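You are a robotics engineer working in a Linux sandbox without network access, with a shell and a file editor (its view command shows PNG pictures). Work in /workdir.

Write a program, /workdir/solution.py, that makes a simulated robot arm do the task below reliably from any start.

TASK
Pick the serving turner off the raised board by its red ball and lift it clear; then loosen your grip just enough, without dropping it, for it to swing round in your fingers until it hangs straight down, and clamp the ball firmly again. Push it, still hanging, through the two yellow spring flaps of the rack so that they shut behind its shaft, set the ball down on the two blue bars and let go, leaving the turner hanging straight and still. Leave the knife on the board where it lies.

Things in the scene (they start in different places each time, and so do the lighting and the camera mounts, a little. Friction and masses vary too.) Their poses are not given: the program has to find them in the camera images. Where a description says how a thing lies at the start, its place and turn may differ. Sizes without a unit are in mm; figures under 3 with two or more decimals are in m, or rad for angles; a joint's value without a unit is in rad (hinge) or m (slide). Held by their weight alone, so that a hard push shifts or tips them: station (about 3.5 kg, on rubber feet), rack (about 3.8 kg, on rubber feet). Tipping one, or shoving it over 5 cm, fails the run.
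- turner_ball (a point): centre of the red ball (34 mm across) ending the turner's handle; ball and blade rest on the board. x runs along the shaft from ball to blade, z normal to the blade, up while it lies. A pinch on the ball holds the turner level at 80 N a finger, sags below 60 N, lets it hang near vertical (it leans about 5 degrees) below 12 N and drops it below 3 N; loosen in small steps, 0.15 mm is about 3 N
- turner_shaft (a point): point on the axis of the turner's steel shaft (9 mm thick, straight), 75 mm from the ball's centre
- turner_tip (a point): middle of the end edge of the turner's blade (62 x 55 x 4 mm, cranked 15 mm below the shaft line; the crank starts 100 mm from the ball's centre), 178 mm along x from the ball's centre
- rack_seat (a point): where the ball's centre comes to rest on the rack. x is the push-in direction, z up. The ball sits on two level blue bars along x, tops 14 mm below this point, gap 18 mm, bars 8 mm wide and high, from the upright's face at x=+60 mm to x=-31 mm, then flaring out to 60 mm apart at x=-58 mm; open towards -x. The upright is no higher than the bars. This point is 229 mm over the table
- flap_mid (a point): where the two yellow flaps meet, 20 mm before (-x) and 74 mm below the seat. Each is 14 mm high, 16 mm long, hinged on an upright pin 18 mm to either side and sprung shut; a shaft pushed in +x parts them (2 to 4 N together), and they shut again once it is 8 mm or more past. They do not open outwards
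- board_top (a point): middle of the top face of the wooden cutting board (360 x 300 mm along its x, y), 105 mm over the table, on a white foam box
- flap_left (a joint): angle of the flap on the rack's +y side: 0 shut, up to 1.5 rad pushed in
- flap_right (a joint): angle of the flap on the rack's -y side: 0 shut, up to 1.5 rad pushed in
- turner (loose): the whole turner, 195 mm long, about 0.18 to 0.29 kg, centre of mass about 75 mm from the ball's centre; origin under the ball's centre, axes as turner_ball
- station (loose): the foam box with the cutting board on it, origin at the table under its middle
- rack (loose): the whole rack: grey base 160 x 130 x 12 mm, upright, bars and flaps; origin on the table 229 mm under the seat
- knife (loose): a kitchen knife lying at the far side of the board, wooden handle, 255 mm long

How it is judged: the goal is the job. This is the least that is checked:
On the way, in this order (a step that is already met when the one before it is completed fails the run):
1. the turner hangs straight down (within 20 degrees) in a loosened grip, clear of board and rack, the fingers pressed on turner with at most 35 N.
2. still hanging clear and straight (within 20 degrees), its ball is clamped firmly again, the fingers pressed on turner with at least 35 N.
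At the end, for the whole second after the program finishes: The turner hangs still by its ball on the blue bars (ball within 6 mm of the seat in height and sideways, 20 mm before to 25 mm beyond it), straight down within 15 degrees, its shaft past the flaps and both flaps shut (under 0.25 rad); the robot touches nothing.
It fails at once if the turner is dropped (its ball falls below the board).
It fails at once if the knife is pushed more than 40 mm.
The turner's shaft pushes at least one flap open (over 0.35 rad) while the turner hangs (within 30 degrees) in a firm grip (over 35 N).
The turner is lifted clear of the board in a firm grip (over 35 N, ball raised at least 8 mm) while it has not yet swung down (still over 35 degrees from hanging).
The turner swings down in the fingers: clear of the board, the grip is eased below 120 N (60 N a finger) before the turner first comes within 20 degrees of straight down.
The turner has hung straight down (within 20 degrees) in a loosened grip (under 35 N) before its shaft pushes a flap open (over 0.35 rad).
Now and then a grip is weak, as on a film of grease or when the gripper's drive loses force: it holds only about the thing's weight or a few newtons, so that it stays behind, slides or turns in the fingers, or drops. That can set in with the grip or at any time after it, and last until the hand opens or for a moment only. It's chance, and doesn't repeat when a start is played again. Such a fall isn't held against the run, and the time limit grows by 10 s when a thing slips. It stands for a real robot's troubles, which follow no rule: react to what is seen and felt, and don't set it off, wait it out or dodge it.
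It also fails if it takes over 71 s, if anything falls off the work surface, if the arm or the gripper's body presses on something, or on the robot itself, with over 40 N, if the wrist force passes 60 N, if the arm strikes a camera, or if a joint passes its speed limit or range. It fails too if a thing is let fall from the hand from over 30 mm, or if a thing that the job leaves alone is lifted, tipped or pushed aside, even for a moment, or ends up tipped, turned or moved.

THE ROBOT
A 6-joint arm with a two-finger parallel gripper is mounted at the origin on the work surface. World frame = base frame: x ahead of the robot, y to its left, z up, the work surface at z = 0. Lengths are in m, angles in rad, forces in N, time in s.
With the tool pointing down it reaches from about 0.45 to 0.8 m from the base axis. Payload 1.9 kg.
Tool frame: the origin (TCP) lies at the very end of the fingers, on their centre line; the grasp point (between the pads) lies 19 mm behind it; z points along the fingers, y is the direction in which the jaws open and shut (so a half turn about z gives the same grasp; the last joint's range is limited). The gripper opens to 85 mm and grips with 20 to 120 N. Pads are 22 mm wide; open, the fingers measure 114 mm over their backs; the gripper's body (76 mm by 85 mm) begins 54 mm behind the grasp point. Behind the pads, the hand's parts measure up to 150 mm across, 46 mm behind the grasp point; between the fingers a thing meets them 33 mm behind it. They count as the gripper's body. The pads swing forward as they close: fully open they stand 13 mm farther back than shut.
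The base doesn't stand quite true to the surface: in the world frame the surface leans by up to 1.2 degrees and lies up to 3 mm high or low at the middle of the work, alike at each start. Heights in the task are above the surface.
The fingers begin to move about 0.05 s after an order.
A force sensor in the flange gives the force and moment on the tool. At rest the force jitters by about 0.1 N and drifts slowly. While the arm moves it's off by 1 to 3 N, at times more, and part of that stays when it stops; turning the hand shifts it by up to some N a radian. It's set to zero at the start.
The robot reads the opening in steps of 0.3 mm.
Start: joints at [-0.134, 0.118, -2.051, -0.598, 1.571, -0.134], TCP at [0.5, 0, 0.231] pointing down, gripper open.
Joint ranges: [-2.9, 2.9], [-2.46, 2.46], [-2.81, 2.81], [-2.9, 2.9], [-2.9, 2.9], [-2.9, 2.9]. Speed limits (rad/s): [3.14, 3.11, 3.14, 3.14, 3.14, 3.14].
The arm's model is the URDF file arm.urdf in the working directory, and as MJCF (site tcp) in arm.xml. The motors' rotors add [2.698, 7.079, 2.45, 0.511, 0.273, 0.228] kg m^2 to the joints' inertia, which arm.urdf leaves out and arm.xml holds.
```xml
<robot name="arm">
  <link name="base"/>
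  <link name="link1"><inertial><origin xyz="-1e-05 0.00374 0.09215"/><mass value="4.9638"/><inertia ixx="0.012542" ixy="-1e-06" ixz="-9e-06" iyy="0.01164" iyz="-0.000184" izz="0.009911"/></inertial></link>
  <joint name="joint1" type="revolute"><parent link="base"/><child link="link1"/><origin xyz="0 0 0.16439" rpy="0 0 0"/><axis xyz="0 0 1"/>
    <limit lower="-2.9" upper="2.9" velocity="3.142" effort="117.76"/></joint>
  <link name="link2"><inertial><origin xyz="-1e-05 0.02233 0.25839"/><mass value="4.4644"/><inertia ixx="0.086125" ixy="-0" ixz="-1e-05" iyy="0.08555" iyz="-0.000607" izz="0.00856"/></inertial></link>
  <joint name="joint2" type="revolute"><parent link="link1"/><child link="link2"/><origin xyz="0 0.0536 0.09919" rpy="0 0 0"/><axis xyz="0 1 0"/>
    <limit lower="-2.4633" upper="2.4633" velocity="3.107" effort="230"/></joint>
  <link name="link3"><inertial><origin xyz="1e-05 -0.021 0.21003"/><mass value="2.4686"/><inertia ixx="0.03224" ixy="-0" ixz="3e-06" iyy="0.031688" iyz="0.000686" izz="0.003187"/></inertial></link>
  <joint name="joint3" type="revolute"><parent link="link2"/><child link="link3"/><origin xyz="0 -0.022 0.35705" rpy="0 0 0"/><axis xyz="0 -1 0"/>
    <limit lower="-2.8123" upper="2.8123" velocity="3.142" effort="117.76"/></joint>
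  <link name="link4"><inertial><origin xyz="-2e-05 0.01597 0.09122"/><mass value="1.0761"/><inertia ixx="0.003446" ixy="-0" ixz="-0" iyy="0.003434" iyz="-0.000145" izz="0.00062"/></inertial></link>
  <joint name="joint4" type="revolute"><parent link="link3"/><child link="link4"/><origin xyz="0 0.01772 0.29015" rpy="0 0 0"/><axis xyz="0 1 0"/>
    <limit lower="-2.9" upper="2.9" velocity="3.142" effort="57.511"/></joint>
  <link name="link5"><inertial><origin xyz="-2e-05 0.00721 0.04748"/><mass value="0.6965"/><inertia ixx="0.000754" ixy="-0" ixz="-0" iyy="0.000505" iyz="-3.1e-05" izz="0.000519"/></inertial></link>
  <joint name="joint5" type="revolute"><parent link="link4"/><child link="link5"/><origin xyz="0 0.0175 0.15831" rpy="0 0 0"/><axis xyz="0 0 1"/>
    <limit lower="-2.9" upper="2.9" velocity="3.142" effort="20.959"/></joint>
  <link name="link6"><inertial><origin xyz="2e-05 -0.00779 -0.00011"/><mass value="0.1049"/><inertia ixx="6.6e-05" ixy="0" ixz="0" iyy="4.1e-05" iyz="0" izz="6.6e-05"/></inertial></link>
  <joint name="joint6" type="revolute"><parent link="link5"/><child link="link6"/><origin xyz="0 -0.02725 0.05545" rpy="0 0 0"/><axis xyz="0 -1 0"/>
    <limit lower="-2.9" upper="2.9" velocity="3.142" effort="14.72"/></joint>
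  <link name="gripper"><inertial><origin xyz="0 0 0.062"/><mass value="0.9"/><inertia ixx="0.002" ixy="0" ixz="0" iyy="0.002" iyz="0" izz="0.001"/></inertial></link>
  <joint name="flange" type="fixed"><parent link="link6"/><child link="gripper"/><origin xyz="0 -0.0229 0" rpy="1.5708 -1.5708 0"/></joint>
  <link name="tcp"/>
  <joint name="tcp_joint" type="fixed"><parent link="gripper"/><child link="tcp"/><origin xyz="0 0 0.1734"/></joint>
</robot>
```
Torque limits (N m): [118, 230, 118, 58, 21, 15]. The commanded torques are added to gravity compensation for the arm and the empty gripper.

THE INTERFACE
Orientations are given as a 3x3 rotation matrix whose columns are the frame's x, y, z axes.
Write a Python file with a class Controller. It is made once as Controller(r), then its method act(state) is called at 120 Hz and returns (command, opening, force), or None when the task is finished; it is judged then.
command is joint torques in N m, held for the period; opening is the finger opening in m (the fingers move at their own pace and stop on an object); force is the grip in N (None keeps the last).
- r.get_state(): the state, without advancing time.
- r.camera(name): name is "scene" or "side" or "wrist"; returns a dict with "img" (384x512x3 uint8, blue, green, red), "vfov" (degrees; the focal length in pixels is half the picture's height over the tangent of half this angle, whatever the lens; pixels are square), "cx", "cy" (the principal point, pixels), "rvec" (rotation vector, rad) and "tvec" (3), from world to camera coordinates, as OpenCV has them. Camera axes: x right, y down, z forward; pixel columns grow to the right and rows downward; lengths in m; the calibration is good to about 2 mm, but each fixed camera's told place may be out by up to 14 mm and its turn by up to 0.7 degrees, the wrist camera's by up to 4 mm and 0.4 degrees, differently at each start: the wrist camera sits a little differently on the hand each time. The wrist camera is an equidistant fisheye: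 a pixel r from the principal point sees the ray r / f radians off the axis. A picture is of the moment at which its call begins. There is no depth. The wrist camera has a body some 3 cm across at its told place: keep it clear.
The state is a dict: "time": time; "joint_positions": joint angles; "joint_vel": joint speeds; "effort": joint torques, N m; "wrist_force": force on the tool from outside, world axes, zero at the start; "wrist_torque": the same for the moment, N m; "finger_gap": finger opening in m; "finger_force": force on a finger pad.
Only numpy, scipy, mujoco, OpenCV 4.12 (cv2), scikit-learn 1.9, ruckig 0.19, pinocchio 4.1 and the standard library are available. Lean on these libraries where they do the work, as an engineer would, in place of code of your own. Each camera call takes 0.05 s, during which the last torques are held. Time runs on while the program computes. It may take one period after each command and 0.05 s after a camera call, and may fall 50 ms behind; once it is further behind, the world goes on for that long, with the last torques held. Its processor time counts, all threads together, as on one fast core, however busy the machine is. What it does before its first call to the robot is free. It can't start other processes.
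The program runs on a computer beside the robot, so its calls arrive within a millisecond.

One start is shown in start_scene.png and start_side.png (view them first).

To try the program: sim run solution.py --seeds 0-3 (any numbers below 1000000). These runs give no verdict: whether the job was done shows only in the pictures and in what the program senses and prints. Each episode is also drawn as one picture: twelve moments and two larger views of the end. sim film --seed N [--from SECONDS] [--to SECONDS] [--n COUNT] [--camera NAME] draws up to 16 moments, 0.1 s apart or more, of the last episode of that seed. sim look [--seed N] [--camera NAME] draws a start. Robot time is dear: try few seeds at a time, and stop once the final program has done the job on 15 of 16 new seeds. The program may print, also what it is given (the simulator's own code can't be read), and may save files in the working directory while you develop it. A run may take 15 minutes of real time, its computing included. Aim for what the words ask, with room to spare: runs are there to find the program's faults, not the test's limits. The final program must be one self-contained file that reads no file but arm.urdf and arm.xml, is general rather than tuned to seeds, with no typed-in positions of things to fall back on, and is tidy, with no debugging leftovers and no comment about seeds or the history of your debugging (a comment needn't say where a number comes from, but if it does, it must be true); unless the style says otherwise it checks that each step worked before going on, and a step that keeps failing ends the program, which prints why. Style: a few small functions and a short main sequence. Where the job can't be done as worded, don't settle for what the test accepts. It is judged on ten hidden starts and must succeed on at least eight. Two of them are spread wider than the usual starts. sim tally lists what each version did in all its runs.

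```bash
cd /workdir; ls -la; cat arm.xml; sim --help; nproc
```

View /workdir/start_scene.png

View /workdir/start_side.png

```text
total 552
drwxr-xr-x  3 agent agent   4096 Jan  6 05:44 .
drwxr-xr-x 23 root  root    4096 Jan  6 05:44 ..
-rw-r--r--  1 agent agent   3038 Jan  1  1970 arm.urdf
-rw-r--r--  1 agent agent   2075 Jan  1  1970 arm.xml
drwxr-xr-x  2 agent agent   4096 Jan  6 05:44 pics
-rw-r--r--  1 agent agent 264908 Jan  1  1970 start_scene.png
-rw-r--r--  1 agent agent 276986 Jan  1  1970 start_side.png
<mujoco model="arm">
  <compiler angle="radian" eulerseq="XYZ"/>
  <worldbody>
    <body name="link1" pos="0 0 0.16439" euler="0 0 0">
      <joint name="joint1" axis="0 0 1" range="-2.9 2.9" armature="2.7"/>
      <inertial pos="-1e-05 0.00374 0.09215" mass="4.9638" fullinertia="0.012542 0.01164 0.009911 -1e-06 -9e-06 -0.000184"/>
      <body name="link2" pos="0 0.0536 0.09919" euler="0 0 0">
        <joint name="joint2" axis="0 1 0" range="-2.4633 2.4633" armature="7.08"/>
        <inertial pos="-1e-05 0.02233 0.25839" mass="4.4644" fullinertia="0.086125 0.08555 0.00856 -0 -1e-05 -0.000607"/>
        <body name="link3" pos="0 -0.022 0.35705" euler="0 0 0">
          <joint name="joint3" axis="0 -1 0" range="-2.8123 2.8123" armature="2.45"/>
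          <inertial pos="1e-05 -0.021 0.21003" mass="2.4686" fullinertia="0.03224 0.031688 0.003187 -0 3e-06 0.000686"/>
          <body name="link4" pos="0 0.01772 0.29015" euler="0 0 0">
            <joint name="joint4" axis="0 1 0" range="-2.9 2.9" armature="0.511"/>
            <inertial pos="-2e-05 0.01597 0.09122" mass="1.0761" fullinertia="0.003446 0.003434 0.00062 -0 -0 -0.000145"/>
            <body name="link5" pos="0 0.0175 0.15831" euler="0 0 0">
              <joint name="joint5" axis="0 0 1" range="-2.9 2.9" armature="0.273"/>
              <inertial pos="-2e-05 0.00721 0.04748" mass="0.6965" fullinertia="0.000754 0.000505 0.000519 -0 -0 -3.1e-05"/>
              <body name="link6" pos="0 -0.02725 0.05545" euler="0 0 0">
                <joint name="joint6" axis="0 -1 0" range="-2.9 2.9" armature="0.228"/>
                <inertial pos="2e-05 -0.00779 -0.00011" mass="0.1049" fullinertia="6.6e-05 4.1e-05 6.6e-05 0 0 0"/>
                <body name="gripper" pos="0 -0.0229 0" euler="1.5708 -1.5708 0">
                  <inertial pos="0 0 0.062" mass="0.9" diaginertia="0.002 0.002 0.001"/>
                  <site name="tcp" pos="0 0 0.1734"/>
                </body>
              </body>
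            </body>
          </body>
        </body>
      </body>
    </body>
  </worldbody>
</mujoco>usage: sim [-h] {run,look,film,tally} ...

positional arguments:
  {run,look,film,tally}

options:
  -h, --help            show this help message and exit
4
```

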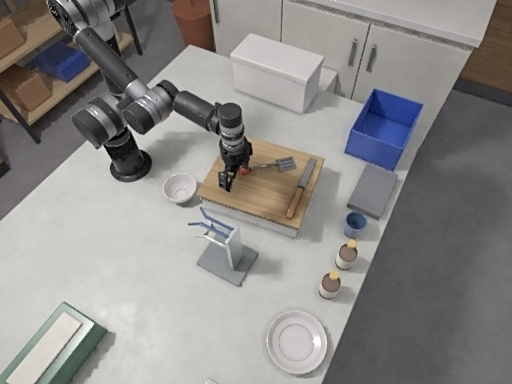

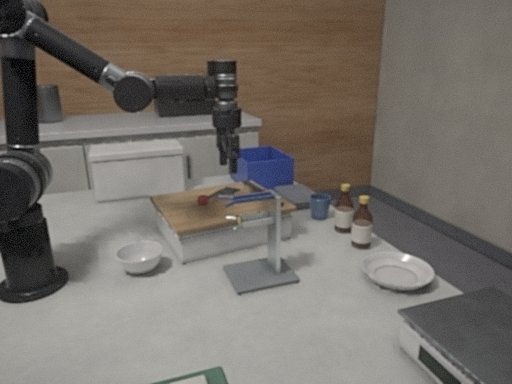

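```bash
cd /workdir; sim run -h; sim look -h; sim film -h; ls pics; for s in 1 2 3; do sim look --seed $s; done; sim look --seed 1 --camera wrist; ls pics
```

```text
usage: sim run [-h] [--seeds SEEDS] [--film] program

positional arguments:
  program

options:
  -h, --help     show this help message and exit
  --seeds SEEDS
  --film
usage: sim look [-h] [--seed SEED] [--camera CAMERA]

options:
  -h, --help       show this help message and exit
  --seed SEED
  --camera CAMERA
usage: sim film [-h] [--seed SEED] [--from START] [--to STOP] [--n N]
                [--camera CAMERA]

options:
  -h, --help       show this help message and exit
  --seed SEED
  --from START
  --to STOP
  --n N
  --camera CAMERA
picture: /workdir/pics/look_1.png
picture: /workdir/pics/look_2.png
picture: /workdir/pics/look_3.png
picture: /workdir/pics/look_4.png
look_1.png
look_2.png
look_3.png
look_4.png
```

View /workdir/pics/look_1.png

View /workdir/pics/look_2.png

View /workdir/pics/look_3.png

View /workdir/pics/look_4.png

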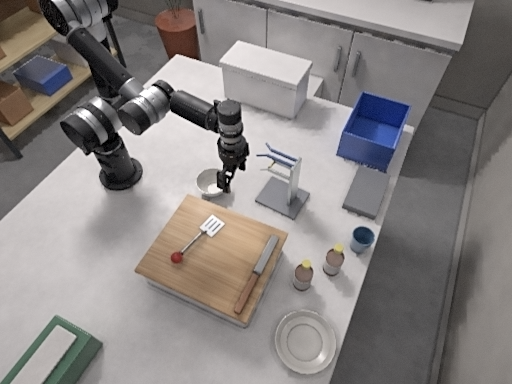

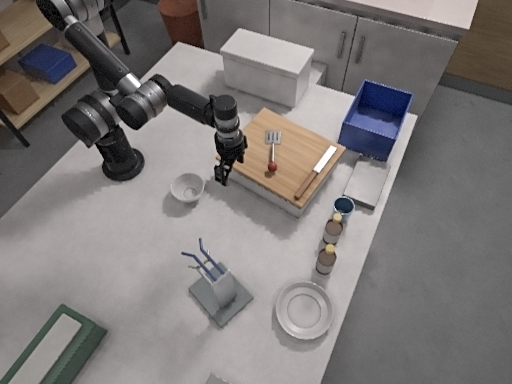

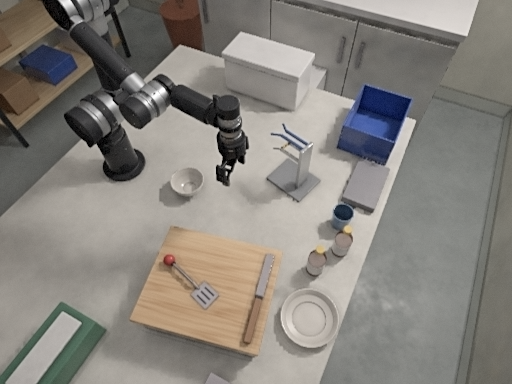

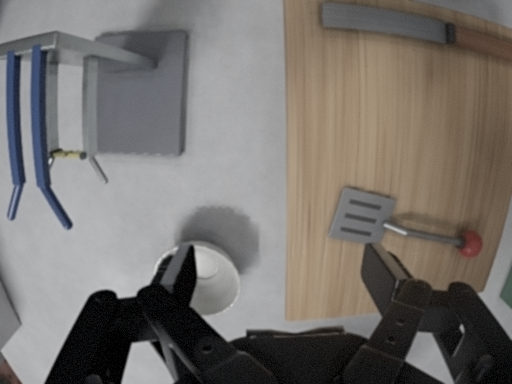

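```bash
cd /workdir; mkdir -p data; cat > probe.py <<'EOF'
import numpy as np, mujoco, cv2, pickle, time, os
from scipy.spatial.transform import Rotation as Rot
DT=1/120
def down(yaw): return Rot.from_euler('z',yaw).as_matrix()@np.diag([1.,-1,-1])
class Controller:
    def __init__(s,r):
        s.r=r; s.m=mujoco.MjModel.from_xml_path('arm.xml'); s.m.opt.gravity[:]=0; s.d=mujoco.MjData(s.m)
        s.st=r.get_state(); s.q=np.array(s.st['joint_positions']); s.v=np.zeros(6); s.a=np.zeros(6); s.I=np.zeros(6)
        s.op=0.085; s.f=120; s.g=s.main(); s.log=[]; s.shots=[]
    def fk(s,q):
        s.d.qpos[:]=q; mujoco.mj_kinematics(s.m,s.d); mujoco.mj_comPos(s.m,s.d)
        return s.d.site_xpos[0].copy(), s.d.site_xmat[0].reshape(3,3).copy()
    def ik(s,p,R,q):
        q=q.copy(); J=np.zeros((6,6))
        for i in range(50):
            p0,R0=s.fk(q); e=np.r_[p-p0,Rot.from_matrix(R@R0.T).as_rotvec()]
            if np.abs(e).max()<1e-6: break
            mujoco.mj_jacSite(s.m,s.d,J[:3],J[3:],0)
            dq=np.linalg.solve(J.T@J+1e-5*np.eye(6),J.T@e); q+=dq*min(1,0.3/np.abs(dq).max())
        return q
    def move(s,p,R,T):
        q0=s.q.copy(); q1=s.ik(np.array(p),R,q0); t0=s.st['time']; print('goal',q1.round(2))
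        while True:
            u=min(1,(s.st['time']-t0)/T)
            s.q=q0+(q1-q0)*(10*u**3-15*u**4+6*u**5); s.v=(q1-q0)*30*u*u*(1-u)**2/T; s.a=(q1-q0)*(60*u-180*u*u+120*u**3)/T**2
            yield
            if u>=1: break
    def wait(s,T):
        t0=s.st['time']
        while s.st['time']<t0+T: yield
    def shot(s,n):
        st=s.r.get_state(); c=s.r.camera(n); s.shots.append((n,c,st,s.fk(st['joint_positions'])))
        yield
    def main(s):
        p,R=s.fk(s.q); print(p,R,s.st)
        for n in ('scene','side','wrist'): yield from s.shot(n)
        for p in ([0.5,0,0.42],[0.5,0.2,0.36],[0.5,-0.2,0.36]):
            yield from s.move(p,R,1.5); yield from s.wait(0.4)
            print('err',(s.fk(s.st['joint_positions'])[0]-p)*1000, s.st['wrist_force'], s.st['wrist_torque'])
            for n in ('wrist','scene','side'): yield from s.shot(n)
        k=len(os.listdir('data'))
        pickle.dump((s.shots,s.log),open(f'data/p{k}.pkl','wb'))
    def act(s,st):
        s.st=st
        try: next(s.g)
        except StopIteration: return None
        q=np.array(st['joint_positions']); v=np.array(st['joint_vel'])
        e=s.q-q; w=25
        s.I+=e*DT*w**3*0.25
        s.d.qpos[:]=q; s.d.qvel[:]=v; s.d.qacc[:]=s.a+w*w*e+2*0.9*w*(s.v-v)+s.I
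        mujoco.mj_inverse(s.m,s.d); tau=s.d.qfrc_inverse.copy()
        s.log.append((st['time'],q,v,s.q.copy(),s.v.copy(),tau,st['wrist_force'],st['wrist_torque'],s.a.copy()))
        return tau,s.op,s.f
EOF
sim run probe.py --seeds 0-2; ls data
```

```text
seed 0: ran (7.73 s)
  peaks (forces smoothed over 0.04 s; joint_speed as a share of its limit): {'wrist_N': 1.06, 'joint_speed': 0.3}
  printed:
    [4.99748101e-01 5.60436825e-05 2.30784250e-01] [[ 9.99999255e-01 -7.44550352e-07 -1.22106327e-03]
     [-5.33586869e-07 -9.99999985e-01  1.72770630e-04]
     [-1.22106338e-03 -1.72769849e-04 -9.99999240e-01]] {'time': 0.0, 'joint_positions': array([-0.13400013,  0.11820542, -2.05137982, -0.59755621,  1.57080077,
           -0.13400317]), 'joint_vel': array([ 1.02132778e-03, -5.90701223e-04, -2.06126018e-03, -8.58280902e-04,
           -1.69965396e-03, -6.70759461e-05]), 'effort': array([-2.02099130e-02, -1.88368087e+01,  1.50742274e+01, -4.38900431e+00,
           -4.13200007e-03,  1.96091412e-03]), 'wrist_force': array([0., 0., 0.]), 'wrist_torque': array([-3.14509100e-05, -4.42524352e-04,  2.67687583e-04]), 'finger_force': 0.0, 'finger_gap': 0.085398}
    goal [-0.13 -0.02 -1.51  0.08  1.57 -0.13]
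    err [-0.12448497  0.03973482  0.03274316] [ 0.17194862 -0.01035861 -0.4799208 ] [ 0.0001697   0.00173222 -0.00346758]
    goal [ 0.26  0.09 -1.6  -0.12  1.57  0.26]
    err [0.02409818 0.02888713 0.00430305] [-0.13306217 -0.167989   -0.2075152 ] [-0.01156976  0.00715719  0.00270787]
    goal [-0.5   0.09 -1.6  -0.12  1.57 -0.5 ]
    err [-0.01684883 -0.12815438  0.00457284] [ 0.02422652  0.80035832 -0.23650006] [ 0.02408466  0.00353096 -0.00565581]
seed 1: ran (7.73 s)
  peaks (forces smoothed over 0.04 s; joint_speed as a share of its limit): {'wrist_N': 1.07, 'joint_speed': 0.3}
  printed:
    [4.99747603e-01 5.69466950e-05 2.30782955e-01] [[ 9.99999252e-01 -3.18562808e-06 -1.22294164e-03]
     [-2.97351735e-06 -9.99999985e-01  1.73444828e-04]
     [-1.22294217e-03 -1.73441062e-04 -9.99999237e-01]] {'time': 0.0, 'joint_positions': array([-0.13399865,  0.11820678, -2.05138189, -0.59755769,  1.57080119,
           -0.13399925]), 'joint_vel': array([-3.83502025e-04,  3.99605811e-04, -1.76163420e-03, -9.73381962e-05,
            2.20954886e-03,  1.70549665e-03]), 'effort': array([-1.91514321e-02, -1.88432093e+01,  1.50766432e+01, -4.38827943e+00,
            1.26178287e-03,  4.55390276e-03]), 'wrist_force': array([0., 0., 0.]), 'wrist_torque': array([0.00512911, 0.00341921, 0.0019327 ]), 'finger_force': 0.0, 'finger_gap': 0.085398}
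    goal [-0.13 -0.02 -1.51  0.08  1.57 -0.13]
    err [-0.10783742  0.03832326  0.0194076 ] [ 0.47750464  0.41952073 -0.32833531] [-0.00247228  0.00145263  0.00521877]
    goal [ 0.26  0.09 -1.6  -0.12  1.57  0.26]
    err [ 0.01436878  0.02163765 -0.02241924] [ 0.20523755 -0.0922084  -0.26286667] [-0.01024874  0.00456544  0.00124351]
    goal [-0.5   0.09 -1.6  -0.12  1.57 -0.5 ]
    err [-0.01891978 -0.10306417 -0.01972563] [ 0.0901974   0.43033039 -0.16795147] [-0.00418831  0.00101166  0.00102654]
seed 2: ran (7.73 s)
  peaks (forces smoothed over 0.04 s; joint_speed as a share of its limit): {'wrist_N': 1.07, 'joint_speed': 0.3}
  printed:
    [4.99747622e-01 5.75778191e-05 2.30783076e-01] [[ 9.99999251e-01 -2.37718907e-06 -1.22358863e-03]
     [-2.16685445e-06 -9.99999985e-01  1.71901080e-04]
     [-1.22358902e-03 -1.71898300e-04 -9.99999237e-01]] {'time': 0.0, 'joint_positions': array([-0.13399665,  0.11820683, -2.05138094, -0.59755635,  1.57079958,
           -0.13399806]), 'joint_vel': array([-0.00063684, -0.00086876,  0.001265  ,  0.00072018,  0.00122519,
           -0.00156085]), 'effort': array([-2.01923782e-02, -1.88475119e+01,  1.50740366e+01, -4.38910162e+00,
           -3.68909813e-03, -3.50753402e-03]), 'wrist_force': array([0., 0., 0.]), 'wrist_torque': array([-7.87376405e-05,  7.45147460e-04,  5.61910821e-04]), 'finger_force': 0.0, 'finger_gap': 0.085398}
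    goal [-0.13 -0.02 -1.51  0.08  1.57 -0.13]
    err [-0.1276341   0.04070691 -0.00484577] [-0.07685309 -0.40664357 -0.43712063] [0.00800701 0.00052408 0.00389498]
    goal [ 0.26  0.09 -1.6  -0.12  1.57  0.26]
    err [0.03022795 0.01321682 0.01199517] [ 0.12742073 -0.6841839   0.21737699] [ 0.00308863 -0.00118286 -0.00309351]
    goal [-0.5   0.09 -1.6  -0.12  1.57 -0.5 ]
    err [ 0.00443918 -0.1156094  -0.06841964] [0.38824074 0.01516242 0.41000888] [7.66553456e-04 2.39421083e-03 4.42149833e-05]
seed 0 drawn, picture: /workdir/pics/film_3_0.png
seed 1 drawn, picture: /workdir/pics/film_3_1.png
seed 2 drawn, picture: /workdir/pics/film_3_2.png
3 run
p0.pkl
p1.pkl
p2.pkl
```

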